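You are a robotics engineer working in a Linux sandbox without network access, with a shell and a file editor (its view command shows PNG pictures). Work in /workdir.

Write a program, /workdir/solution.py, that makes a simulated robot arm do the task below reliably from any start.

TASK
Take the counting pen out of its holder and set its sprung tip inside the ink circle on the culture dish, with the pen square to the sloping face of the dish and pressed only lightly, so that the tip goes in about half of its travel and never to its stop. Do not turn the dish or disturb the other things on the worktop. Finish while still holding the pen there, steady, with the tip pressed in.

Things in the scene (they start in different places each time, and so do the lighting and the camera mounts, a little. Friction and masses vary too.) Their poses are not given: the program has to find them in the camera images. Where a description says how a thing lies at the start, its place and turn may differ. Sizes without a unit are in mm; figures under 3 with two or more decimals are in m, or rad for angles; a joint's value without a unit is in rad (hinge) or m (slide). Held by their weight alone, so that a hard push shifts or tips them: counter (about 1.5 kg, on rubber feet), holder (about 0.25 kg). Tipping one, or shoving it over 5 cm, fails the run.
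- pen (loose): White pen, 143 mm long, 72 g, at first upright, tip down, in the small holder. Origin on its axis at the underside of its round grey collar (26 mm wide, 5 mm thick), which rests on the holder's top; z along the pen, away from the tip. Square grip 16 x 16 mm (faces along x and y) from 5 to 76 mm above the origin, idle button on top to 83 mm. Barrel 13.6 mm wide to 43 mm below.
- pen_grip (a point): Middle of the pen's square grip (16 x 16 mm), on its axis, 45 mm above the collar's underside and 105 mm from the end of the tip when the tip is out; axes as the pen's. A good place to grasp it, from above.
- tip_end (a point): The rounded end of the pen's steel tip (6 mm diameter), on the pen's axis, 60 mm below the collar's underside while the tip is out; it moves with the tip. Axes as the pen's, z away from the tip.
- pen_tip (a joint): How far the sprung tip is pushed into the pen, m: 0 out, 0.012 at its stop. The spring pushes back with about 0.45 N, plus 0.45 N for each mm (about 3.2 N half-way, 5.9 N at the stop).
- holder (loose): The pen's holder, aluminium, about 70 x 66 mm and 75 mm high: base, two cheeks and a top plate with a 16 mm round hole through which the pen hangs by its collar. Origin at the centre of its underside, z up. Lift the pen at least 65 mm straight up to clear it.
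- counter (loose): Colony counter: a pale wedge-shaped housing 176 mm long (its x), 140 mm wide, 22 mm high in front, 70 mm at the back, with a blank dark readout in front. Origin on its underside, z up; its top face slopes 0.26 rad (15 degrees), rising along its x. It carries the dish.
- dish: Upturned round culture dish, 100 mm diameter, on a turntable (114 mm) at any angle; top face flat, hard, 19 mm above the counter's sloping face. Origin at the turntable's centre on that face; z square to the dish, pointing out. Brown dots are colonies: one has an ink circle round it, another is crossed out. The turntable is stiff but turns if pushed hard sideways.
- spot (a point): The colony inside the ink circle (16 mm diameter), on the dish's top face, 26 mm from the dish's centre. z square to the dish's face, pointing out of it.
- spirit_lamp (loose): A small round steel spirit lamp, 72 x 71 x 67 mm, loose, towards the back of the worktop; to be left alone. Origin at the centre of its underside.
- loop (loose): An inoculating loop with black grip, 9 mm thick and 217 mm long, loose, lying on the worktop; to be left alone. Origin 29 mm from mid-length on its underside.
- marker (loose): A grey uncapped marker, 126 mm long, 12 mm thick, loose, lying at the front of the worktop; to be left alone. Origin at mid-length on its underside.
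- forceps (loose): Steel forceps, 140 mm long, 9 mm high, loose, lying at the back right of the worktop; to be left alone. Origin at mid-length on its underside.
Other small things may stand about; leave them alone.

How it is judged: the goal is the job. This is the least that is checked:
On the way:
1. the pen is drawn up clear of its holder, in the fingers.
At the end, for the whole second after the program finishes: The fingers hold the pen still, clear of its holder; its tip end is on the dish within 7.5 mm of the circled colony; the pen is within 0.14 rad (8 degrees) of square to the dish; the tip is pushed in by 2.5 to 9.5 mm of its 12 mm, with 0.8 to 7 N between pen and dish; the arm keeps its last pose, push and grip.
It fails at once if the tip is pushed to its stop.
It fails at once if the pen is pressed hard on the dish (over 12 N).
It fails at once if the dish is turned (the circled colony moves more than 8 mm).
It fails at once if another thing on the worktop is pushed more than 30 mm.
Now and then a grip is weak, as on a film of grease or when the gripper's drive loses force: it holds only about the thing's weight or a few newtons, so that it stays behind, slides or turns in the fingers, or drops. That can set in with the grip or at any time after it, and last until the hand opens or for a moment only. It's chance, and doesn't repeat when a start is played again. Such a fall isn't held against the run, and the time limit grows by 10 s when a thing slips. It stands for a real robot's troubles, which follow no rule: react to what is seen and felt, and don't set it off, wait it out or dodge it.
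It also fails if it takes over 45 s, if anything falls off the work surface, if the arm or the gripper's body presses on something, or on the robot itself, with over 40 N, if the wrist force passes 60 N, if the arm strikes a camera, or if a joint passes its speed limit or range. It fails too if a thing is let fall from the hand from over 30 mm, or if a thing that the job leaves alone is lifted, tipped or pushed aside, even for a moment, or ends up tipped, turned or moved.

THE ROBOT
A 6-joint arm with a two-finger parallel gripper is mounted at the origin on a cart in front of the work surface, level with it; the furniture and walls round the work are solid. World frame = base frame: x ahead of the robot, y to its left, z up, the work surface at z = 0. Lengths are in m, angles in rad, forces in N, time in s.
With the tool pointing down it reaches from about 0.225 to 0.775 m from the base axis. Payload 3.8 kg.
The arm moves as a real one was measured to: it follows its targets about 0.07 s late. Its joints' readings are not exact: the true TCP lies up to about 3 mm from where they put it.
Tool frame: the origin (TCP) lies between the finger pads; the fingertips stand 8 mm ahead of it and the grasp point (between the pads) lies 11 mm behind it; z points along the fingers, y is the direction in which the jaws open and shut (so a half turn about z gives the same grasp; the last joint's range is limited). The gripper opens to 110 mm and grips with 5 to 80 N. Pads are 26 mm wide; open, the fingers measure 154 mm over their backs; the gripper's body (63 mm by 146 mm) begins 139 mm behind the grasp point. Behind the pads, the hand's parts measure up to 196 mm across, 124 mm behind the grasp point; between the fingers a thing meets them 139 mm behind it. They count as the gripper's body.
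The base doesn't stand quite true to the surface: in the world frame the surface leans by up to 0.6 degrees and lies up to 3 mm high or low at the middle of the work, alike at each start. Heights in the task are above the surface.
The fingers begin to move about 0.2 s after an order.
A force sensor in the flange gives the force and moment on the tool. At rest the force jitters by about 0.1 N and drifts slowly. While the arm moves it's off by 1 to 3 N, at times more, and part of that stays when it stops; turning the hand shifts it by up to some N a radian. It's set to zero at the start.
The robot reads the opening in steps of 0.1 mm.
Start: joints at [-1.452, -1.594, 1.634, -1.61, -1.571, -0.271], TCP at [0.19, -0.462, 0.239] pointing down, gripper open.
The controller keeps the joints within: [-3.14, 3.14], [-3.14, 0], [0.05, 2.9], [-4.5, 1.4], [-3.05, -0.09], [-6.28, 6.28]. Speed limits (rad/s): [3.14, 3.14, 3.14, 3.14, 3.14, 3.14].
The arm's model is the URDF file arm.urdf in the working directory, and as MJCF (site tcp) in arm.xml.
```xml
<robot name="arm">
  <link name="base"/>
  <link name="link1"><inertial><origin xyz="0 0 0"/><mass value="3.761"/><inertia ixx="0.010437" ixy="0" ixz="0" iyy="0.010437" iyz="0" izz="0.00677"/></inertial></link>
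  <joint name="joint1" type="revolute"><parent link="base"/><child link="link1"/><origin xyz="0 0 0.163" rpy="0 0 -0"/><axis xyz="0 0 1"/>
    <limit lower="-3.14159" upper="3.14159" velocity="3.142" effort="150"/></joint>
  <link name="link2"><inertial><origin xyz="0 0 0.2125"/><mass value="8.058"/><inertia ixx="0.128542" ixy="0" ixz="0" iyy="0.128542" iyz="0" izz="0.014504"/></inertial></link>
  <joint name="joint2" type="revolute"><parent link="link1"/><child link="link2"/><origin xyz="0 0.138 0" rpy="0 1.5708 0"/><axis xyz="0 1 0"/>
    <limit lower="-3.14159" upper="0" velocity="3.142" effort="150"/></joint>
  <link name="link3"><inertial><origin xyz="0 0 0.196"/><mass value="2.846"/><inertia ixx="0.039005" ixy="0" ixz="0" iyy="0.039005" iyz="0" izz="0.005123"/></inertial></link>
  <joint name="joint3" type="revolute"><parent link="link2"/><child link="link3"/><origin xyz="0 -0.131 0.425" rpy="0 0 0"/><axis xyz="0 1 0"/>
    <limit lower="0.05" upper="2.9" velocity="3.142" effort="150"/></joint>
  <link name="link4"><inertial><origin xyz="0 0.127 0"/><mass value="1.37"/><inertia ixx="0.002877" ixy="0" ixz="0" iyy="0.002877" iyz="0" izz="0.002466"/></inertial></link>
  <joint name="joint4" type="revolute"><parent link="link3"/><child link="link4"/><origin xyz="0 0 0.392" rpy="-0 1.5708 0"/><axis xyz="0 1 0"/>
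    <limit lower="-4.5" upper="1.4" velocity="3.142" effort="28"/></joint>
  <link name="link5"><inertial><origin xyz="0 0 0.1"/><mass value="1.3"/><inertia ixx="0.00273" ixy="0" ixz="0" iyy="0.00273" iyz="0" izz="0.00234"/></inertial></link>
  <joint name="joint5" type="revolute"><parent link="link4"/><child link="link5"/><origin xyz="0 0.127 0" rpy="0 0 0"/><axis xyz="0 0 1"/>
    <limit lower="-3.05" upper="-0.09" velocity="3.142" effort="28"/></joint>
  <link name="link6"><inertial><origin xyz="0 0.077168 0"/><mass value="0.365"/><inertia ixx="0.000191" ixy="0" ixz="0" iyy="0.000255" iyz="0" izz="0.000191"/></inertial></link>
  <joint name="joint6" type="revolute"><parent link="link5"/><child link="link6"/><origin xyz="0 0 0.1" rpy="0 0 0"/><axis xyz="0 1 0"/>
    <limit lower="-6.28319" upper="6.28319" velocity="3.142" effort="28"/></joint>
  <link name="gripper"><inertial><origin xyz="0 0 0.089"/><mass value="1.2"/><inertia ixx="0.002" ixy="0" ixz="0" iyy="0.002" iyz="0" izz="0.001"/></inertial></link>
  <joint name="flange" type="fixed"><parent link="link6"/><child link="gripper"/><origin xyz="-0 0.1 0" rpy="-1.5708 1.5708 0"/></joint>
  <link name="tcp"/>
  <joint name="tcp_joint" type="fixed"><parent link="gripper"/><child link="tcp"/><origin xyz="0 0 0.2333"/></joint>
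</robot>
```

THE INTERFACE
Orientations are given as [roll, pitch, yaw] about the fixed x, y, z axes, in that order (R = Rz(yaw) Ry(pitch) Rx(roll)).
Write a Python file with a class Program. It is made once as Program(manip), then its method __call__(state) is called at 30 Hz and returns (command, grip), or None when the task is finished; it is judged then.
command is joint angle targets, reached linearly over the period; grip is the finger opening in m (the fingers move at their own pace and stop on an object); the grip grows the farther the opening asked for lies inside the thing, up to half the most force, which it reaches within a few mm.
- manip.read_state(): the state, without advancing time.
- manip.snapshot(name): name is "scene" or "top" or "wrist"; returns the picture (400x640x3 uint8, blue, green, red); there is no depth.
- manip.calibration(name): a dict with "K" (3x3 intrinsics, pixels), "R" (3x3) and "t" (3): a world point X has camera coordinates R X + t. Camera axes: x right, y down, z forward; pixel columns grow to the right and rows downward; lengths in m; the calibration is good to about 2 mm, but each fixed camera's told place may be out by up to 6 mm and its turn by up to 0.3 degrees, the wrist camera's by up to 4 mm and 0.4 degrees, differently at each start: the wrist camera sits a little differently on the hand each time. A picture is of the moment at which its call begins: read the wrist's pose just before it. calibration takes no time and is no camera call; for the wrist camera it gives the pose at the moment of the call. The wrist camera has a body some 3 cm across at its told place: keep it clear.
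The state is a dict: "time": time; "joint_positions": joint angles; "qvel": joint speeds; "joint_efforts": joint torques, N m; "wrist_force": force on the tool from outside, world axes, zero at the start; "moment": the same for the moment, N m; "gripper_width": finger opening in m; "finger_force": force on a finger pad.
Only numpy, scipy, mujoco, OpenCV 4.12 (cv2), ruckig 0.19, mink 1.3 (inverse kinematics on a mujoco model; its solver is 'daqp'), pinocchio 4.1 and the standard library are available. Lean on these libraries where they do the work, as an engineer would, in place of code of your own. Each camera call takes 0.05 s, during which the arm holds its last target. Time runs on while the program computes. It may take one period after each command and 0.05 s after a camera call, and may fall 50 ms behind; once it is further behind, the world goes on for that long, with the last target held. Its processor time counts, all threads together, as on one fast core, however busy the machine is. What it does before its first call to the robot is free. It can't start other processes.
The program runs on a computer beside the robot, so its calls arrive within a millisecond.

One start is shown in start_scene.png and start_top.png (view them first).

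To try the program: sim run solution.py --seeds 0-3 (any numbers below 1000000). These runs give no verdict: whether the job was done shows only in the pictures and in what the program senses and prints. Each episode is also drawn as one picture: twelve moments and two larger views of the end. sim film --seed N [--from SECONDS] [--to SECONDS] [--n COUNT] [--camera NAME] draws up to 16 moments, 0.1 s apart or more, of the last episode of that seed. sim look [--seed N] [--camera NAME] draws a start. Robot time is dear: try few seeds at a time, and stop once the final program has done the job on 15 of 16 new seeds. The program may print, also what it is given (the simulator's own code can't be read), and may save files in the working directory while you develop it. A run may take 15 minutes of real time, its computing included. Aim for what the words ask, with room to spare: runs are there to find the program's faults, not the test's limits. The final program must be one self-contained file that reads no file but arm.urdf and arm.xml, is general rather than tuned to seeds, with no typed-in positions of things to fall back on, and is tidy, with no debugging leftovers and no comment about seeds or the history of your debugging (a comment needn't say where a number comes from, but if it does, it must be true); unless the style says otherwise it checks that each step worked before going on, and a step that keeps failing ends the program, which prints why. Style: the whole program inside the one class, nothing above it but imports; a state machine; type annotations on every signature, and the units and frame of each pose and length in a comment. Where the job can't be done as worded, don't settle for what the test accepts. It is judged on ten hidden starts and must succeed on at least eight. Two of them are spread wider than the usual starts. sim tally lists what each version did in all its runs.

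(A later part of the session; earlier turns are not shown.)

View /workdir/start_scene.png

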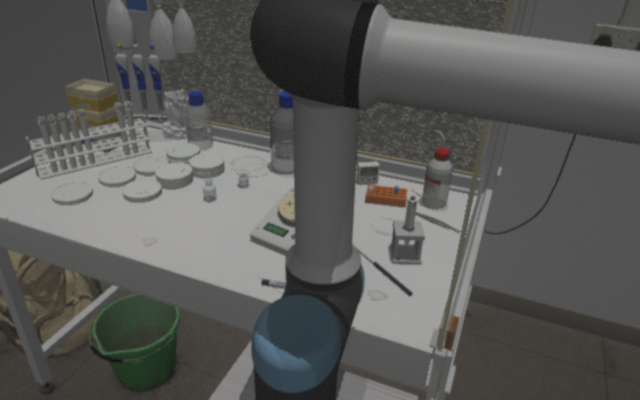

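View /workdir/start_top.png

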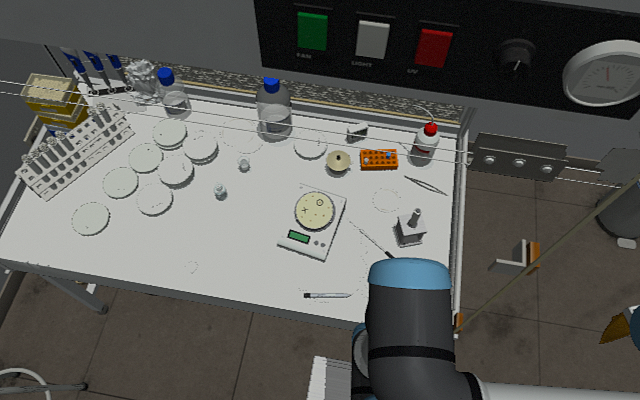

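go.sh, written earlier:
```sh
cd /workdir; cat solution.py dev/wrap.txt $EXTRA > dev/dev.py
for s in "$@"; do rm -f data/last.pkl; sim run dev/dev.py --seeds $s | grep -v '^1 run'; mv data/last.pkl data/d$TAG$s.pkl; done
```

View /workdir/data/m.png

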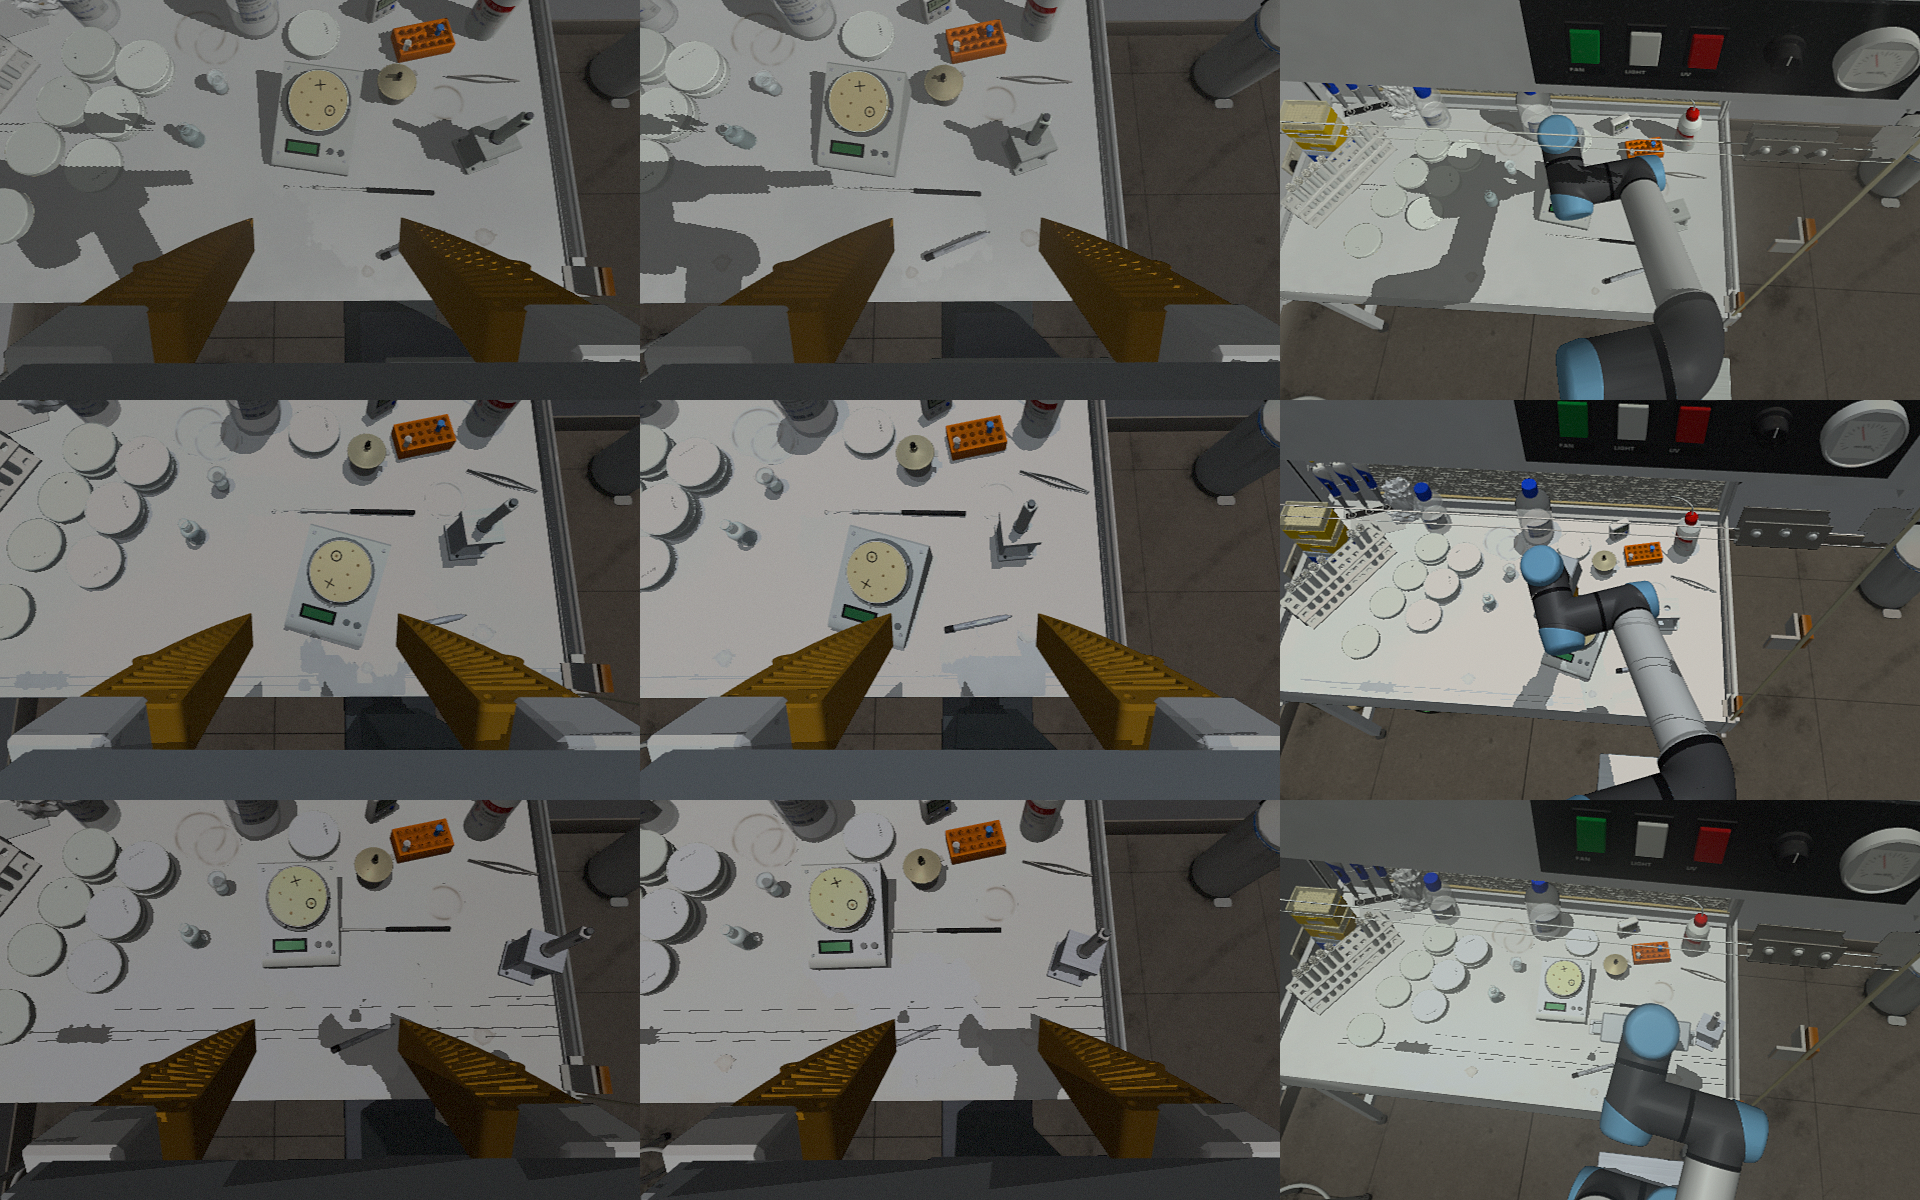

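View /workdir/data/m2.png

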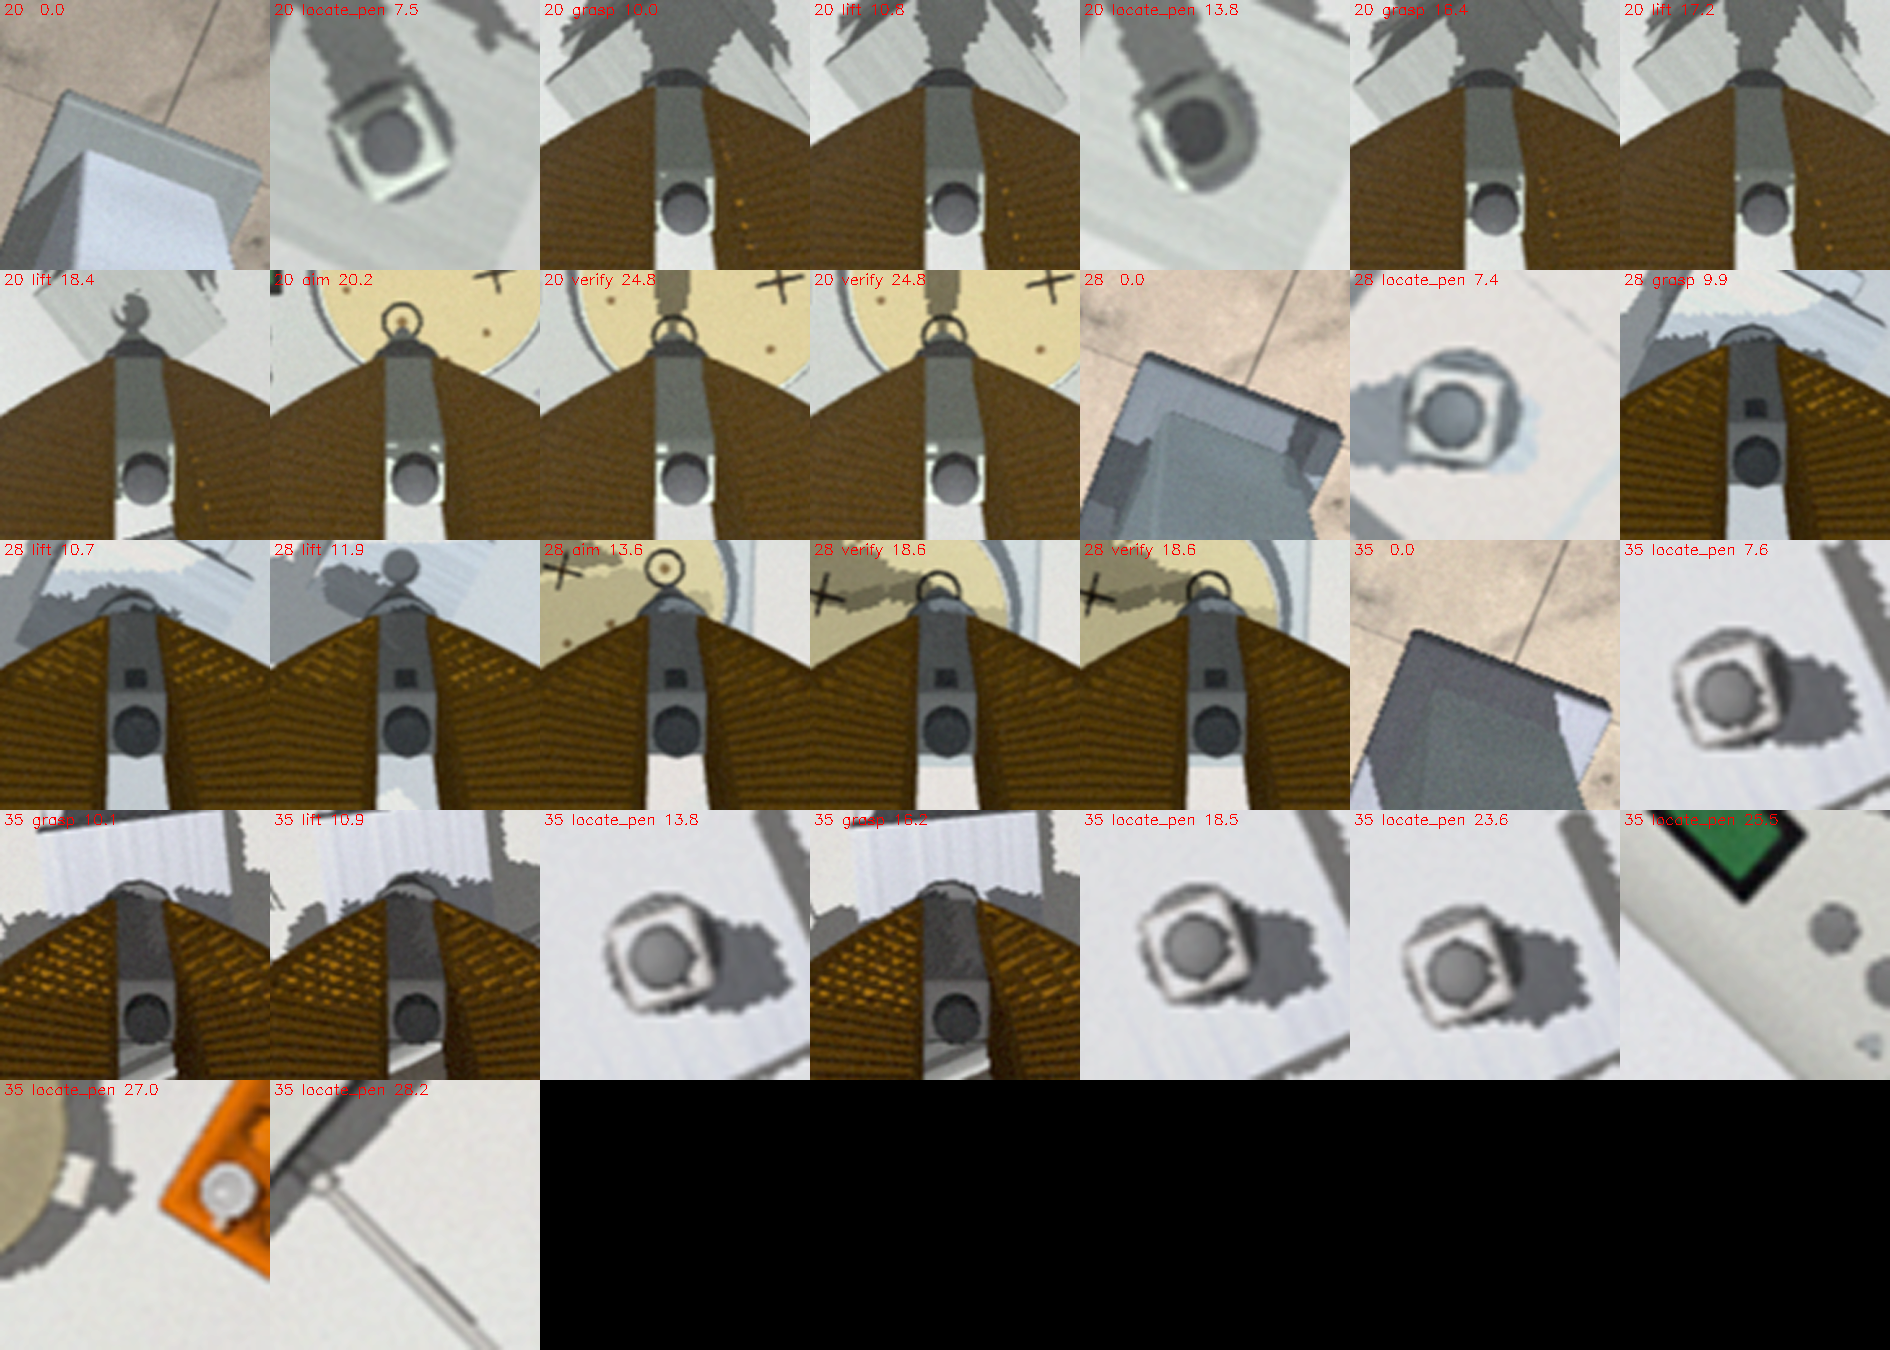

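```bash
cd /workdir; cat > dev/lg.py <<'E'
import pickle,sys,numpy as np
np.set_printoptions(precision=2,suppress=True)
sh,lg,info=pickle.load(open(f'data/d{sys.argv[1]}.pkl','rb'))
for l in lg[::int(sys.argv[4])]:
    if float(sys.argv[2])<l['time']<float(sys.argv[3]): print('%.2f'%l['time'],l['cur'],l['wrist_force'],l['moment'],'%.4f %.1f'%(l['gripper_width'],l['finger_force']),'%.3f'%abs(l['qvel']).max())
E
python dev/lg.py 35 9.2 12.3 3;python dev/lg.py 35 15.3 16.7 3; echo; python dev/lg.py 20 9.2 12 4;  python dev/lg.py 28 9.2 10.5 4
```

```text
9.22 grasp [ 0.68  3.35 -0.96] [ 0.13 -0.03 -0.03] 0.0450 0.0 0.103
9.32 grasp [ 1.4   2.33 -0.29] [ 0.11 -0.05 -0.01] 0.0450 0.0 0.012
9.43 grasp [0.85 2.66 0.46] [ 0.12 -0.03 -0.05] 0.0450 0.0 0.001
9.53 grasp [0.7  2.62 0.12] [ 0.11 -0.03 -0.02] 0.0308 0.0 0.001
9.62 grasp [1.43 2.7  0.28] [ 0.08 -0.15 -0.04] 0.0139 40.0 0.002
9.72 grasp [1.37 2.86 0.24] [ 0.08 -0.15 -0.03] 0.0139 40.0 0.002
9.82 grasp [1.5  2.65 0.27] [ 0.07 -0.15 -0.03] 0.0139 40.0 0.002
9.93 grasp [1.4  2.67 0.17] [ 0.09 -0.13 -0.02] 0.0139 40.0 0.002
10.03 grasp [1.43 2.5  0.36] [ 0.07 -0.15 -0.04] 0.0139 40.0 0.001
10.18 lift [ 1.67  2.7  -0.08] [ 0.06 -0.2  -0.01] 0.0139 40.0 0.004
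10.28 lift [ 1.44  2.44 -1.46] [ 0.04 -0.22 -0.04] 0.0139 40.0 0.061
10.38 lift [ 1.26  1.92 -1.44] [ 0.04 -0.2  -0.03] 0.0139 40.0 0.169
10.47 lift [ 0.55  2.62 -1.36] [ 0.12 -0.04 -0.03] 0.0139 40.0 0.212
10.57 lift [ 0.51  2.39 -0.95] [ 0.14 -0.06 -0.03] 0.0139 40.0 0.161
10.68 lift [ 0.64  3.47 -0.25] [ 0.14 -0.06 -0.06] 0.0139 40.0 0.054
10.78 lift [ 0.2   3.   -1.03] [ 0.11 -0.02 -0.05] 0.0139 40.0 0.006
10.88 lift [ 0.54  3.26 -0.49] [ 0.12 -0.   -0.04] 0.0139 40.0 0.003
11.03 reseat [ 0.2   2.93 -0.24] [ 0.1  -0.02 -0.04] 0.0139 40.0 0.008
11.12 reseat [0.87 2.73 0.14] [ 0.07 -0.04 -0.04] 0.0139 40.0 0.081
11.22 reseat [1.82 3.29 0.35] [ 0.24 -0.24 -0.03] 0.0139 40.0 0.140
11.32 reseat [2.14 3.23 0.47] [ 0.3  -0.24 -0.03] 0.0139 40.0 0.145
11.43 reseat [1.35 2.66 0.1 ] [ 0.33 -0.25 -0.02] 0.0139 40.0 0.129
11.53 reseat [ 1.01  2.53 -1.57] [ 0.38 -0.25 -0.03] 0.0139 40.0 0.040
11.62 release [ 0.92  2.8  -0.62] [ 0.37 -0.2  -0.04] 0.0139 40.0 0.005
11.72 release [ 0.87  2.68 -0.56] [ 0.36 -0.21 -0.03] 0.0139 40.0 0.001
11.82 release [ 0.55  2.23 -0.08] [ 0.21 -0.09 -0.03] 0.0366 0.0 0.002
11.93 release [0.49 1.93 0.19] [ 0.19 -0.09 -0.03] 0.0440 0.0 0.002
12.03 release [0.64 2.22 0.26] [ 0.19 -0.09 -0.02] 0.0449 0.0 0.002
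12.12 release [ 0.5   2.46 -0.4 ] [ 0.21 -0.1  -0.04] 0.0450 0.0 0.019
12.22 release [ 0.63  2.81 -1.33] [ 0.25 -0.12 -0.05] 0.0450 0.0 0.179
15.38 grasp [0.38 3.01 0.3 ] [ 0.13  0.   -0.04] 0.0450 0.0 0.102
15.47 grasp [0.82 2.77 0.28] [ 0.11 -0.03 -0.04] 0.0450 0.0 0.011
15.57 grasp [1.12 2.37 0.39] [ 0.12 -0.04 -0.03] 0.0450 0.0 0.002
15.68 grasp [0.92 2.35 0.16] [ 0.1  -0.04 -0.04] 0.0308 0.0 0.003
15.78 grasp [ 1.09  2.47 -0.05] [ 0.06 -0.2  -0.02] 0.0139 40.0 0.003
15.88 grasp [1.34 2.48 0.29] [ 0.06 -0.18 -0.03] 0.0139 40.0 0.002
15.97 grasp [1.4  2.43 0.38] [ 0.06 -0.14 -0.04] 0.0157 4.4 0.003
16.07 grasp [1.1  2.12 0.28] [ 0.06 -0.14 -0.04] 0.0158 2.8 0.003
16.18 grasp [1.41 2.63 0.04] [ 0.07 -0.15 -0.03] 0.0158 2.8 0.002
16.32 release [1.28 2.53 0.11] [ 0.07 -0.13 -0.03] 0.0158 2.8 0.002
16.43 release [1.09 2.24 0.02] [ 0.06 -0.13 -0.03] 0.0158 2.8 0.002
16.52 release [ 0.71  2.53 -0.13] [ 0.1  -0.04 -0.03] 0.0300 0.0 0.002
16.62 release [0.91 2.45 0.03] [ 0.1  -0.04 -0.04] 0.0431 0.0 0.001

9.24 grasp [-1.13 -7.31  0.2 ] [-0.07  0.03  0.16] 0.0450 0.0 0.012
9.38 grasp [-1.4  -7.68  1.28] [-0.07  0.02  0.16] 0.0450 0.0 0.002
9.51 grasp [ 0.   -7.53  1.22] [-0.1  -0.26  0.15] 0.0139 40.0 0.003
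9.64 grasp [-0.44 -7.41  0.96] [-0.11 -0.13  0.14] 0.0139 40.0 0.004
9.78 grasp [-0.8  -7.4   0.85] [-0.09 -0.14  0.14] 0.0139 40.0 0.002
9.91 grasp [-0.84 -7.59  0.79] [-0.08 -0.13  0.15] 0.0139 40.0 0.002
10.09 lift [-0.44 -7.72  0.3 ] [-0.12 -0.22  0.15] 0.0139 40.0 0.004
10.22 lift [ 0.17 -8.08 -1.1 ] [-0.11 -0.18  0.14] 0.0139 40.0 0.098
10.36 lift [-1.04 -8.89  0.01] [-0.08 -0.02  0.14] 0.0139 40.0 0.207
10.49 lift [-0.82 -8.78  0.16] [-0.08 -0.    0.15] 0.0139 40.0 0.156
10.62 lift [-0.95 -7.59 -0.14] [-0.08  0.02  0.15] 0.0139 40.0 0.031
10.76 lift [-1.29 -7.76 -0.35] [-0.07  0.02  0.15] 0.0139 40.0 0.003
10.94 reseat [-1.11 -7.65 -0.08] [-0.07  0.03  0.15] 0.0139 40.0 0.003
11.07 reseat [-2.   -8.82 -0.13] [-0.09  0.02  0.18] 0.0139 40.0 0.116
11.21 reseat [-1.61 -7.5   1.05] [-0.08  0.02  0.13] 0.0139 40.0 0.152
11.34 reseat [-0.87 -7.95  0.32] [-0.17 -0.06  0.14] 0.0139 40.0 0.153
11.47 reseat [-0.08 -8.82 -0.62] [-0.25 -0.15  0.16] 0.0139 40.0 0.074
11.61 release [-2.1  -7.34  5.29] [-0.03  0.48  0.14] 0.0139 40.0 0.002
11.74 release [-0.36 -7.62  0.71] [-0.08  0.01  0.13] 0.0188 0.0 0.006
11.88 release [-0.9  -7.69  0.16] [-0.1   0.02  0.14] 0.0429 0.0 0.002
9.33 grasp [-0.53  1.41  0.31] [-0.03  0.   -0.04] 0.0308 0.0 0.002
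9.47 grasp [-0.11  0.73  1.11] [-0.12 -0.08 -0.03] 0.0139 40.0 0.002
9.60 grasp [-0.28  0.54  0.71] [-0.14 -0.07 -0.02] 0.0139 40.0 0.002
9.73 grasp [-0.12  0.8   0.93] [-0.11 -0.07 -0.03] 0.0139 40.0 0.002
9.87 grasp [-0.33  0.94  0.81] [-0.12 -0.06 -0.03] 0.0139 40.0 0.001
10.05 lift [-0.06  0.93 -1.01] [-0.17 -0.11 -0.04] 0.0139 40.0 0.029
10.18 lift [ 0.08  1.03 -1.16] [-0.17 -0.07 -0.03] 0.0139 40.0 0.165
10.32 lift [-0.96  1.18  0.19] [-0.03  0.01 -0.04] 0.0139 40.0 0.202
10.45 lift [ 0.07  1.58 -0.36] [-0.04 -0.03 -0.02] 0.0139 40.0 0.085
```

```bash
cd /workdir; cat > dev/t2.py <<'E'
import sys,pickle,time,glob,numpy as np,cv2
sys.path.insert(0,'.')
from solution import Program
np.set_printoptions(precision=2,suppress=True,linewidth=200)
for f in sys.argv[1:]:
    sh,lg,info=pickle.load(open(f'data/d{f}.pkl','rb'))
    p=Program(None); p.intrinsics=sh[0]['c']['K']; p.camera=info['camera']
    proj=p.intrinsics@np.linalg.inv(p.camera)[:3]
    for s in sh[:-3]:
        if s['tag'].split()[0] in('grasp','lift','aim','verify'):
            F=p.features(s['im']); H=info['held']; o=[]
            for e in (p.button_edges(.001,16),p.square_edges(1),p.foot_edges(),p.collar_edges(.0012,.6,7)):
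                v=p.sample(F,p.project(proj@H,e)); o.append((v[0]-v[1]).mean(0))
            print(f,s['tag'],*o)
E
python dev/t2.py 20 28 35
python - <<'E'
import pickle,cv2,numpy as np,sys
sys.path.insert(0,'dev');sys.path.insert(0,'.')
from mont import mont
from solution import Program
o=[]
for f,idx in ((35,(4,5)),(28,(4,6,7)),(20,(4,))):
    sh,lg,info=pickle.load(open(f'data/d{f}.pkl','rb'))
    p=Program(None); p.intrinsics=sh[0]['c']['K']; p.camera=info['camera'];proj=p.intrinsics@np.linalg.inv(p.camera)[:3]
    for i in idx:
        im=cv2.convertScaleAbs(cv2.resize(sh[i]['im'][190:290,305:345],None,fx=8,fy=8,interpolation=cv2.INTER_CUBIC),alpha=1.7)
        H=p.fit_held_pen((sh[i]['im'],None))
        e=np.concatenate([p.button_edges(.001,16),p.square_edges(1),p.foot_edges(),p.collar_edges(.0012,.6,7)],1).mean(0)
        for u in p.project(proj@H,np.r_[e,[[0,0,-.06]]]): cv2.circle(im,tuple(((u-[305,190]+.5)*8).astype(int)),2,(0,0,255),-1)
        o.append(im)
cv2.imwrite('data/m.png',mont(o,6))
E
```

View /workdir/data/m.png

```text
20 grasp 10.0 [0.71 0.05] [ 0.17 -0.01] [0.39 0.04] [0.44 0.02]
20 lift 10.8 [0.69 0.06] [ 0.22 -0.01] [0.44 0.05] [0.77 0.03]
20 grasp 16.4 [0.76 0.07] [ 0.17 -0.02] [0.33 0.03] [0.47 0.03]
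20 lift 17.2 [0.73 0.05] [ 0.18 -0.02] [0.4  0.04] [0.61 0.02]
20 lift 18.4 [0.66 0.06] [ 0.18 -0.01] [0.32 0.04] [0.73 0.03]
20 aim 20.2 [0.75 0.05] [ 0.23 -0.01] [0.41 0.03] [0.55 0.1 ]
20 verify 24.8 [0.75 0.06] [ 0.17 -0.01] [0.39 0.02] [0.68 0.12]
28 grasp 9.9 [0.85 0.06] [ 0.4  -0.01] [-0.36  0.03] [0.44 0.  ]
28 lift 10.7 [0.89 0.05] [ 0.42 -0.04] [-0.31  0.03] [ 0.72 -0.  ]
28 lift 11.9 [0.84 0.06] [ 0.42 -0.02] [-0.17  0.04] [ 0.5  -0.01]
28 aim 13.6 [0.9  0.06] [ 0.38 -0.  ] [-0.29  0.03] [0.58 0.12]
28 verify 18.6 [0.84 0.06] [ 0.37 -0.01] [-0.33  0.04] [0.64 0.18]
35 grasp 10.1 [0.79 0.06] [ 0.42 -0.02] [-0.28  0.03] [ 0.9  -0.03]
35 lift 10.9 [0.82 0.02] [ 0.41 -0.01] [-0.32 -0.  ] [ 0.73 -0.02]
35 grasp 16.2 [0.79 0.02] [ 0.42 -0.  ] [-0.28  0.01] [ 0.98 -0.02]
```

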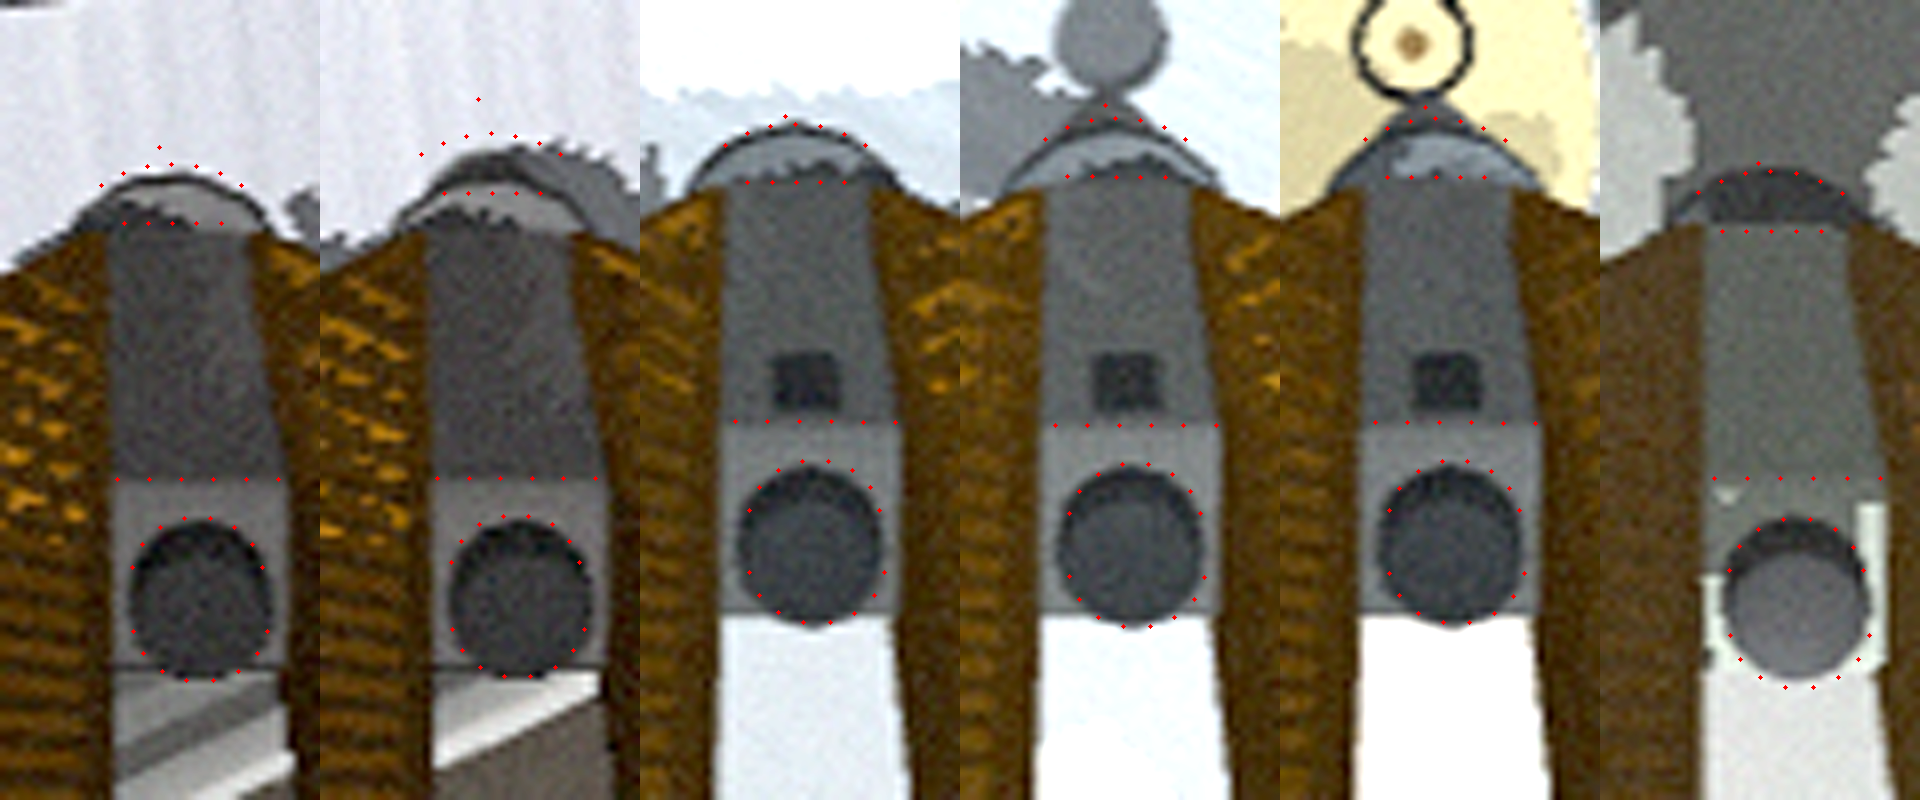

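```bash
cd /workdir; cat > dev/ed1.py <<'E'
import re
s=open('solution.py').read()
def between(a,b,new):
    global s
    i=s.index(a); j=s.index(b,i); s=s[:i]+new+s[j:]
def rep(a,b):
    global s
    assert a in s,a; s=s.replace(a,b)
between('    def locate_pen(','    def press(','''    def locate_pen(self) -> Steps:
        """Measures the pen's place and turn with the camera straight above it."""
        while self.candidates:
            place = self.candidates.pop(0)
            for _ in range(3):
                goal = self.hand_down(np.r_[place[:2], self.LOOK_HEIGHT], self.LOOK_YAW)
                goal[:2, 3] -= (goal[:3, :3] @ self.camera[:3, 3])[:2]
                yield from self.move_line(goal)
                seat = self.fit_standing_pen((yield from self.look()), place)
                if seat is None:
                    break
                if np.linalg.norm(seat[:3, 3] - place) < 0.008:
                    self.seat = seat
                    return self.grasp
                place = seat[:3, 3]
        self.report("pen not found in its holder")
        return self.survey

    def grasp(self) -> Steps:
        """Closes the fingers on the pen's square grip, from above."""
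        self.opening = self.PEN_OPEN
        self.held = self.held_poses(np.zeros((1, 3)))[0]
        goal = self.seat @ np.linalg.inv(self.held)
        yield from self.move_line(self.at_height(goal, self.LOOK_HEIGHT))
        yield from self.move_line(goal, speed=0.15)
        self.opening = 0.0
        yield from self.wait(0.4)
        held = self.fit_held_pen((yield from self.look()), upright=True)
        if held is None or not self.grip_firm() or abs(self.state["gripper_width"] - self.HELD_WIDTH) > 0.002:
            self.report("the grip is not sound")
            return self.release
        self.held = held
        return self.lift

    def release(self) -> Steps:
        """Lets go of the pen in its holder and rises clear of it."""
        self.opening = self.PEN_OPEN
        yield from self.wait(0.5)
        yield from self.move_line(self.at_height(self.tool_pose(self.joints), self.CARRY_HEIGHT))
        self.candidates = [self.seat[:3, 3]]
        return self.locate_pen

    def lift(self) -> Steps:
        """Draws the pen straight up, checking the grip while the holder still guides it and once it is clear."""
        start = self.tool_pose(self.joints)
        for height in (start[2, 3] + 0.020, self.CARRY_HEIGHT):
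            yield from self.move_line(self.at_height(start, height), speed=0.15, acceleration=0.5)
            grip = self.check_grip((yield from self.look()))
            if grip == "empty":
                return self.release
            if grip != "firm":
                return self.reseat
        return self.carry

    def carry(self) -> Steps:
        """Brings the pen over the colony, square to the dish."""
        yield from self.move_line(self.over_spot(self.AIM_GAP), acceleration=0.6)
        return self.aim

    def carry_back(self) -> Steps:
        """Takes a badly held pen back over its holder."""
        yield from self.move_line(self.over_spot(self.AIM_GAP), speed=0.1, acceleration=0.3)
        yield from self.move_line(self.over_seat(0.100), acceleration=0.5)
        return self.release if self.check_grip((yield from self.look())) == "empty" else self.reseat

    def reseat(self) -> Steps:
        """Lowers the pen into its holder for a new grip, feeling for the hole."""
        depth = -self.TIP_Z  # m of pen below the collar
        if (self.tool_pose(self.joints) @ self.held)[2, 3] - self.seat[2, 3] > depth:
            yield from self.move_line(self.over_seat(depth + 0.015), speed=0.1, acceleration=0.4)
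            blocked = yield from self.creep(np.array([0.0, 0.0, 1.0]), 0.030, speed=0.015, free=0.010, force=3.0)
            if blocked:
                self.report("the tip missed the holder's hole")
                yield from self.move_line(self.over_seat(0.100), speed=0.1, acceleration=0.4)
                self.may_regrip = False
                return self.carry
        yield from self.move_line(self.over_seat(0.006), speed=0.08, acceleration=0.4)
        return self.release

    def aim(self) -> Steps:
        """Measures the pen and the colony in one picture and lines the tip up just above the dish."""
        view = yield from self.look()
        grip = self.check_grip(view)
        if grip == "empty":
            raise RuntimeError("the pen was dropped")
        if grip != "firm" and self.can_regrip():
            return self.carry_back
        spot = self.find_ring(view, self.dish, self.spot, 0.015)
        if spot is None:
            self.report("ink circle not seen")
            yield from self.move_line(self.over_spot(self.AIM_GAP + 0.025), speed=0.1, acceleration=0.4)
            return self.aim
        self.spot = spot
        yield from self.move_line(self.over_spot(self.PRESS_GAP), speed=0.08, acceleration=0.4)
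        yield from self.wait(0.2)
        return self.press

''')
between('    def press(','    # ------------------------------------------------------------------ sensing','''    def press(self) -> Steps:
        """Creeps along the dish's normal until the spring pushes back with its half-way force."""
        # The travel allows for the pen sliding up in a weak grip until its collar meets the fingertips.
        touched = yield from self.creep(self.dish[:3, 2], self.PRESS_GAP + 0.040, self.PRESS_SPEED,
                                        free=0.7 * self.PRESS_GAP, force=self.PRESS_FORCE)
        if touched:
            return self.verify
        self.report("the tip did not meet the dish")
        return self.back_off

    def verify(self) -> Steps:
        """Checks at rest that the pen is held still on the colony, square to the dish and pressed in."""
        normal = self.dish[:3, 2]
        for _ in range(3):
            self.check_grip((yield from self.look()))
            forces = []
            for _ in range(8):
                yield
                forces.append(self.state["wrist_force"] @ normal - self.force_zero)
            grip = self.check_grip((yield from self.look()))
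            if grip != "slipped":
                break
        pen = self.tool_pose(self.joints) @ self.held
        miss = np.linalg.norm(np.cross(pen[:3, 3] + self.TIP_Z * pen[:3, 2] - self.spot, normal))
        lean = np.linalg.norm(np.cross(pen[:3, 2], normal))
        force = np.mean(forces)
        self.report(f"grip {grip}, tip {miss * 1000:.1f} mm off the colony, lean {lean:.2f} rad, force {force:.1f} N")
        sound = grip == "firm" or (grip == "weak" and not self.can_regrip())
        if sound and miss < 0.004 and lean < 0.08 and abs(force - self.PRESS_FORCE) < 1.5:
            self.report("done")
            return None
        return self.back_off

    def back_off(self) -> Steps:
        """Lifts the tip off the dish to aim again."""
        goal = self.tool_pose(self.joints)
        goal[:3, 3] += self.AIM_GAP * self.dish[:3, 2]
        yield from self.move_line(goal, speed=0.1, acceleration=0.3)
        return self.aim

''')
between('    def gripping(','    # ------------------------------------------------------------------ vision','''    def grip_firm(self) -> bool:
        return self.state["finger_force"] > 15.0

    def can_regrip(self) -> bool:
        """Whether there is time to take the pen back to its holder, and grip enough to carry it there."""
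        return self.may_regrip and self.state["time"] < self.LAST_REGRIP and self.state["finger_force"] > 1.2

    def check_grip(self, view: View) -> str:
        """Says whether the grip is 'firm', 'weak', 'slipped' or 'empty', and follows a slip in self.held."""
        held = self.fit_held_pen(view)
        if held is None or self.state["gripper_width"] < self.SQUARE_HALF:
            grip = "empty"
        else:
            # The button is the pen's sharpest mark, and any slide or turn moves it in the picture.
            buttons = np.array([held, self.held])[:, :3] @ [0, 0, self.BUTTON_TOP_Z, 1]
            now, before = self.project(self.intrinsics @ np.linalg.inv(self.camera)[:3], buttons)
            if np.linalg.norm(now - before) > 2.0:
                grip, self.held = "slipped", held
            else:
                grip = "firm" if self.grip_firm() else "weak"
        if grip != "firm":
            self.report(f"grip: {grip}")
        return grip

''')
between('    def fit_held_pen(','    # The pen\'s edges','''    def fit_held_pen(self, view: View, upright: bool = False) -> np.ndarray | None:
        """Pose of the pen in the tool frame; upright if its holder keeps it from tilting."""
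        brightness = self.brightness(view[0])
        projection = self.intrinsics @ np.linalg.inv(self.camera)[:3]
        edges = np.concatenate([self.button_edges(0.0010, 16), self.square_edges(1), self.collar_edges(0.0014, 0.6, 5)], axis=1)

        def score(guesses: np.ndarray) -> np.ndarray:
            # A sideways shift looks much like a slide, and gravity makes the slide far likelier.
            return self.edge_scores(brightness, projection, self.held_poses(guesses), edges) - (guesses[:, 0] / 0.01) ** 2

        best, value = self.search(score, np.array([0, 0.010, 0]), [0.003, 0.035, 0 if upright else 0.4], [2, 25, 25])
        return self.held_poses(best[None])[0] if value > 0.35 else None

    def held_poses(self, slips: np.ndarray) -> np.ndarray:
        """Pen poses in the tool frame for rows of shift along x (m), slide towards the tip (m) and tilt about y."""
        turns = Rotation.from_euler("y", slips[:, 2:]).as_matrix() @ np.diag([1.0, -1.0, -1.0])
        pivots = np.outer(slips[:, 0], [1, 0, 0]) + [0, 0, self.GRASP_Z]
        return self.pose(turns, pivots - turns[:, :, 2] * (self.GRIP_Z + slips[:, 1:2]))

''')
rep("paler, greener side of each edge and points on its darker, bluer side, margin (m) away from it.","pale side of each edge and points on its dark side, margin (m) away from it.")
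rep('''        return np.array([self.circle(self.COLLAR_RADIUS + way * margin, 0.0, angles) for way in (1, -1)])''',
'''        rim = self.circle(self.COLLAR_RADIUS, self.COLLAR_TOP_Z / 2, angles)
        beyond = self.circle(self.COLLAR_RADIUS + margin, 0.0, angles)
        top = self.circle(self.COLLAR_RADIUS - margin, self.COLLAR_TOP_Z, angles)
        return np.array([np.r_[beyond, top], np.r_[rim, rim]])''')
between('    def foot_edges(','    def search(','''    def edge_scores(self, brightness: np.ndarray, projection: np.ndarray, poses: np.ndarray, edges: np.ndarray) -> np.ndarray:
        """Mean contrast (-1 to 1) across the edges for each pen pose, given in the projection's frame."""
        points = np.c_[edges.reshape(-1, 3), np.ones(edges[..., 0].size)].astype(np.float32)
        image = ((projection @ poses).reshape(-1, 4).astype(np.float32) @ points.T).reshape(len(poses), 3, -1)
        values = self.sample(brightness, np.stack([image[:, 0] / image[:, 2], image[:, 1] / image[:, 2]], axis=-1))
        pale, dark = np.split(values, 2, axis=1)
        return np.tanh((pale - dark) / 0.4).mean(axis=1)

''')
between('    def features(','    @staticmethod','''    def brightness(picture: np.ndarray) -> np.ndarray:
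        """Log of the grey level, whose contrasts hardly depend on the light."""
        return np.log(picture.astype(np.float32).mean(axis=2) + 8)

''')
rep('self.features(picture)[..., 0]','self.brightness(picture)')
rep('self.edge_scores(self.features(picture), projection, turns, places, edges)','self.edge_scores(self.brightness(picture), projection, self.pose(turns, places), edges)')
rep('features = self.features(picture)','brightness = self.brightness(picture)')
rep('self.edge_scores(features, projection, turns, places, edges)','self.edge_scores(brightness, projection, self.pose(turns, places), edges)')
rep('''        matrix = np.eye(4)
        matrix[:3, :3], matrix[:3, 3] = rotation, place
''','''        """Pose, or stack of poses, from rotation matrices and places."""
        matrix = np.zeros(np.shape(rotation)[:-2] + (4, 4))
        matrix[..., :3, :3], matrix[..., :3, 3], matrix[..., 3, 3] = rotation, place, 1.0
''')
rep('''    def tool_pose(''','''    def over_seat(self, gap: float) -> np.ndarray:
        """Tool pose with the pen upright and its collar gap (m) above its place in the holder."""
        return self.at_height(self.seat, self.seat[2, 3] + gap) @ np.linalg.inv(self.held)

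    def tool_pose(''')
rep('''    def wait(''','''    def creep(self, normal: np.ndarray, travel: float, speed: float, free: float, force: float) -> Steps:
        """Moves against normal at speed (m/s) until the sprung tip bears force (N); False if travel (m) runs out.

        The sensor's offset differs between rest and motion, so it is zeroed over the first free m of the move.
        """
        goal = self.tool_pose(self.joints)
        step = speed * self.PERIOD
        window = round(0.003 / step)  # readings averaged
        # The spring's force grows by this much between the window's middle and the arm's coming to rest.
        lead = self.SPRING_RATE * (window * step / 2 + speed * self.ARM_LAG)
        readings = []
        for _ in range(round(travel / step)):
            goal[:3, 3] -= step * normal
            self.joints = self.solve_joints(goal)
            yield
            readings.append(self.state["wrist_force"] @ normal)
            if len(readings) >= 2 * window:
                self.force_zero = np.mean(readings[:-window][:round(free / step)])
                if np.mean(readings[-window:]) - self.force_zero + lead >= force:
                    return True
        return False

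    def wait(''')
rep('''    PEN_OPEN = 0.045
''','''    PEN_OPEN = 0.045
    HELD_WIDTH = 0.0145  # opening read with the pads pressed flat on the pen's grip
''')
rep('''    MAX_TRIES = 4  # entries into any one state
''','''    MAX_TRIES = 4  # entries into any one state
    LAST_REGRIP = 24.0  # s; any later, a trip back to the holder would not fit in the time allowed
''')
rep('''        self.machine =''','''        self.may_regrip = True
        self.machine =''')
open('solution.py','w').write(s)
E
python dev/ed1.py; cat > dev/t3.py <<'E'
import sys,pickle,time,glob,numpy as np,cv2
sys.path.insert(0,'.')
from solution import Program
np.set_printoptions(precision=4,suppress=True,linewidth=200)
class P(Program):
    def search(s,*a,**k):
        r=super().search(*a,**k); print('  ',s.tag,r[0],'%.2f'%r[1]); return r
for f in sys.argv[1:]:
    sh,lg,info=pickle.load(open(f'data/d{f}.pkl','rb'))
    p=P(None); p.intrinsics=sh[0]['c']['K']; p.camera=info['camera']
    V=lambda s:(s['im'],p.intrinsics@np.linalg.inv(p.tool_pose(s['q'])@p.camera)[:3])
    print(f,'seat',info['seat'][:2,3],np.array(p.find_pen_candidates([V(s) for s in sh[1:3]]))[:,:2].ravel())
    for s in sh[:-3]:
        p.tag=s['tag']; k=(s['tag'].split()+[''])[0]
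        if k in('grasp','lift','aim','verify'): p.fit_held_pen(V(s),k=='grasp')
        if k=='locate_pen': p.fit_standing_pen(V(s),(p.tool_pose(s['q'])@p.camera)[:3,3])
E
python dev/t3.py 20 28 35
```

```text
20 seat [ 0.5158 -0.0156] [ 0.518 -0.018  0.412  0.13   0.468  0.26   0.412  0.16 ]
   locate_pen 7.5 [ 0.5165 -0.0169  4.3982] 0.70
   grasp 10.0 [0.0019 0.003  0.    ] 0.62
   lift 10.8 [ 0.0006 -0.0005  0.016 ] 0.73
   locate_pen 13.8 [ 0.5159 -0.0157  4.3982] 0.50
   grasp 16.4 [0.0023 0.0037 0.    ] 0.61
   lift 17.2 [ 0.0002 -0.0031  0.032 ] 0.70
   lift 18.4 [ 0.0006 -0.0017  0.028 ] 0.68
   aim 20.2 [ 0.0004 -0.0026  0.03  ] 0.72
   verify 24.8 [ 0.0002 -0.0028  0.032 ] 0.70
28 seat [0.532  0.0028] [0.536 0.002 0.52  0.144 0.522 0.18  0.356 0.114]
   locate_pen 7.4 [0.532  0.0027 3.7503] 0.54
   grasp 9.9 [0.0011 0.0042 0.    ] 0.80
   lift 10.7 [ 0.0006  0.0028 -0.002 ] 0.84
   lift 11.9 [ 0.0004  0.0021 -0.002 ] 0.82
   aim 13.6 [ 0.0008  0.0037 -0.002 ] 0.80
   verify 18.6 [ 0.0002  0.0084 -0.112 ] 0.81
35 seat [ 0.4921 -0.1021] [ 0.498 -0.1    0.336  0.254  0.572  0.212  0.474 -0.034]
   locate_pen 7.6 [ 0.494  -0.1008  4.2215] 0.58
   grasp 10.1 [0.0017 0.0042 0.    ] 0.80
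   lift 10.9 [0.0004 0.0009 0.006 ] 0.86
   locate_pen 13.8 [ 0.4921 -0.1022  4.2804] 0.62
   grasp 16.2 [0.0017 0.0042 0.    ] 0.80
   locate_pen 18.5 [ 0.491  -0.1018  4.2412] 0.59
   locate_pen 23.6 [ 0.4913 -0.1015  4.1626] 0.57
   locate_pen 25.5 [0.5184 0.2809 3.5736] 0.36
   locate_pen 27.0 [0.705  0.116  3.2201] 0.38
   locate_pen 28.2 [0.577  0.2155 3.122 ] 0.24
```

```bash
cd /workdir; cat > dev/edlib.py <<'E'
s=open('solution.py').read()
def between(a,b,new):
    global s
    i=s.index(a); j=s.index(b,i); s=s[:i]+new+s[j:]
def rep(a,b):
    global s
    assert a in s,a; s=s.replace(a,b)
def save(): open('solution.py','w').write(s)
E
PYTHONPATH=dev python - <<'E'
from edlib import *
rep('''            # A sideways shift looks much like a slide, and gravity makes the slide far likelier.
            return self.edge_scores(brightness, projection, self.held_poses(guesses), edges) - (guesses[:, 0] / 0.01) ** 2
''','''            # A shift or a tilt can look much like a slide, and gravity makes the slide far likelier.
            unlikely = (guesses[:, 0] / 0.007) ** 2 + 0.06 * np.tanh((guesses[:, 2] / 0.08) ** 2)
            return self.edge_scores(brightness, projection, self.held_poses(guesses), edges) - unlikely
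''')
rep('if value < 0.35:','if value < 0.38:')
rep('''        self.candidates = [self.seat[:3, 3]]
''','')
rep('''        if held is None or not self.grip_firm()''','''        if self.state["gripper_width"] > self.SQUARE_HALF:
            self.candidates.insert(0, self.seat[:3, 3])  # where to look first if a new grip is needed
        if held is None or not self.grip_firm()''')
save()
E
bash dev/go.sh 25 15 33 37 4 11 14 26 | grep -v drawn
```

```text
seed 25: ran (21.13 s, 0.2 s of it while the program computed)
  peaks (forces smoothed over 0.04 s; joint_speed as a share of its limit): {'wrist_N': 2.49, 'joint_speed': 0.61}
  printed:
       locate_pen 7.2 fit [0.381  0.1183 3.1023] 0.27
       locate_pen 8.3 fit [0.4351 0.0513 3.1612] 0.59
       grasp 10.8 fit [0.0004 0.0032 0.    ] 0.66
       lift 11.6 fit [-0.0002  0.0028 -0.008 ] 0.77
       lift 12.8 fit [-0.0002  0.0018  0.006 ] 0.69
       aim 14.6 fit [0.     0.0023 0.004 ] 0.80
       verify 19.1 fit [-0.0004  0.0002  0.    ] 0.80
       verify 19.6 fit [ 0.      0.0014 -0.002 ] 0.79
     19.6 s  grip firm, tip 0.0 mm off the colony, lean 0.00 rad, force 3.5 N
     19.6 s  done
seed 15: ran (21.02 s, 0.21 s of it while the program computed)
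  peaks (forces smoothed over 0.04 s; joint_speed as a share of its limit): {'wrist_N': 2.56, 'joint_speed': 0.56}
  printed:
       locate_pen 7.5 fit [ 0.5228 -0.0449  3.6325] 0.64
       grasp 9.7 fit [0.0009 0.0028 0.    ] 0.83
       lift 10.6 fit [0.     0.0014 0.014 ] 0.85
       lift 11.8 fit [0.0002 0.0021 0.014 ] 0.82
       aim 14.1 fit [0.0002 0.0021 0.014 ] 0.82
       verify 19.0 fit [0.0002 0.0021 0.014 ] 0.79
       verify 19.5 fit [0.0002 0.0021 0.014 ] 0.80
     19.5 s  grip firm, tip 0.0 mm off the colony, lean 0.00 rad, force 3.2 N
     19.5 s  done
seed 33: ran (22.86 s, 0.23 s of it while the program computed)
  peaks (forces smoothed over 0.04 s; joint_speed as a share of its limit): {'wrist_N': 2.49, 'joint_speed': 0.56}
  printed:
       locate_pen 7.5 fit [0.4859 0.3836 3.6128] 0.19
       locate_pen 9.6 fit [ 0.4305 -0.1035  3.8681] 0.65
       grasp 11.9 fit [0.0011 0.0026 0.    ] 0.81
       lift 12.7 fit [0.0004 0.0018 0.018 ] 0.83
       lift 13.9 fit [ 0.     -0.0007  0.016 ] 0.81
       aim 16.3 fit [ 0.     -0.0003  0.018 ] 0.87
       verify 20.8 fit [0.0002 0.0004 0.016 ] 0.89
       verify 21.4 fit [0.0002 0.0002 0.016 ] 0.89
     21.4 s  grip firm, tip 0.0 mm off the colony, lean 0.00 rad, force 2.9 N
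     21.4 s  done
seed 37: ran (20.29 s, 0.21 s of it while the program computed)
  peaks (forces smoothed over 0.04 s; joint_speed as a share of its limit): {'wrist_N': 2.84, 'joint_speed': 0.56}
  printed:
       locate_pen 7.6 fit [0.4235 0.4344 3.7306] 0.62
       grasp 9.8 fit [0.0002 0.0026 0.    ] 0.93
       lift 10.7 fit [0.0002 0.0033 0.002 ] 0.95
       lift 11.9 fit [0.0002 0.0037 0.    ] 0.93
       aim 14.1 fit [0.0002 0.0035 0.004 ] 0.93
       verify 18.3 fit [ 0.0002  0.0039 -0.004 ] 0.93
       verify 18.8 fit [ 0.0004  0.0042 -0.002 ] 0.93
     18.8 s  grip firm, tip 0.0 mm off the colony, lean 0.00 rad, force 3.6 N
     18.8 s  done
seed 4: ran (20.97 s, 0.25 s of it while the program computed)
  peaks (forces smoothed over 0.04 s; joint_speed as a share of its limit): {'wrist_N': 2.76, 'joint_speed': 0.56}
  printed:
       locate_pen 7.7 fit [0.5885 0.3983 4.5357] 0.63
       grasp 10.1 fit [0.0011 0.0042 0.    ] 0.76
       lift 10.9 fit [0.0002 0.0014 0.02  ] 0.85
       lift 12.2 fit [0.0002 0.0019 0.016 ] 0.82
       aim 14.5 fit [0.0002 0.0014 0.02  ] 0.79
       verify 18.9 fit [0.0002 0.0016 0.02  ] 0.81
       verify 19.5 fit [0.0004 0.0019 0.016 ] 0.82
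     19.5 s  grip firm, tip 0.0 mm off the colony, lean 0.00 rad, force 3.6 N
     19.5 s  done
seed 11: ran (24.97 s, 0.26 s of it while the program computed)
  peaks (forces smoothed over 0.04 s; joint_speed as a share of its limit): {'wrist_N': 2.48, 'joint_speed': 0.75}
  printed:
       locate_pen 7.2 fit [0.4398 0.2241 3.3772] 0.60
       grasp 9.6 fit [0.0006 0.0063 0.    ] 0.84
      9.6 s  the grip is not sound
       locate_pen 12.1 fit [0.4396 0.2248 3.3968] 0.60
       grasp 14.4 fit [0.0006 0.0063 0.    ] 0.82
       lift 15.2 fit [0.0002 0.0058 0.004 ] 0.82
       lift 16.5 fit [0.0002 0.0058 0.006 ] 0.79
       aim 18.2 fit [0.0002 0.006  0.006 ] 0.83
       verify 23.0 fit [0.0002 0.003  0.008 ] 0.76
       verify 23.5 fit [-0.0002  0.0095 -0.12  ] 0.72
     23.5 s  grip firm, tip 0.0 mm off the colony, lean 0.00 rad, force 2.5 N
     23.5 s  done
seed 14: ran (20.42 s, 0.23 s of it while the program computed)
  peaks (forces smoothed over 0.04 s; joint_speed as a share of its limit): {'wrist_N': 2.78, 'joint_speed': 0.56}
  printed:
       locate_pen 7.5 fit [ 0.4821 -0.032   3.4754] 0.62
       grasp 9.8 fit [0.0006 0.0011 0.    ] 0.66
       lift 10.6 fit [-0.0002 -0.0009  0.006 ] 0.69
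       lift 11.8 fit [0.0002 0.     0.002 ] 0.71
       aim 13.9 fit [0.     0.0007 0.012 ] 0.72
       verify 18.4 fit [0.0006 0.0023 0.008 ] 0.72
       verify 18.9 fit [0.0004 0.0019 0.01  ] 0.72
     18.9 s  grip firm, tip 0.0 mm off the colony, lean 0.00 rad, force 2.9 N
     18.9 s  done
seed 26: ran (20.38 s, 0.23 s of it while the program computed)
  peaks (forces smoothed over 0.04 s; joint_speed as a share of its limit): {'wrist_N': 2.83, 'joint_speed': 0.56}
  printed:
       locate_pen 7.4 fit [0.5744 0.261  4.5946] 0.65
       grasp 9.9 fit [0.0017 0.0035 0.    ] 0.80
       lift 10.7 fit [0.0004 0.0002 0.02  ] 0.90
       lift 11.9 fit [ 0.0002 -0.0005  0.02  ] 0.91
       aim 13.8 fit [ 0.0002 -0.0005  0.014 ] 0.83
       verify 18.4 fit [0.0004 0.0004 0.018 ] 0.87
       verify 18.9 fit [ 0.0002 -0.0005  0.014 ] 0.86
     18.9 s  grip firm, tip 0.0 mm off the colony, lean 0.00 rad, force 3.1 N
     18.9 s  done
```

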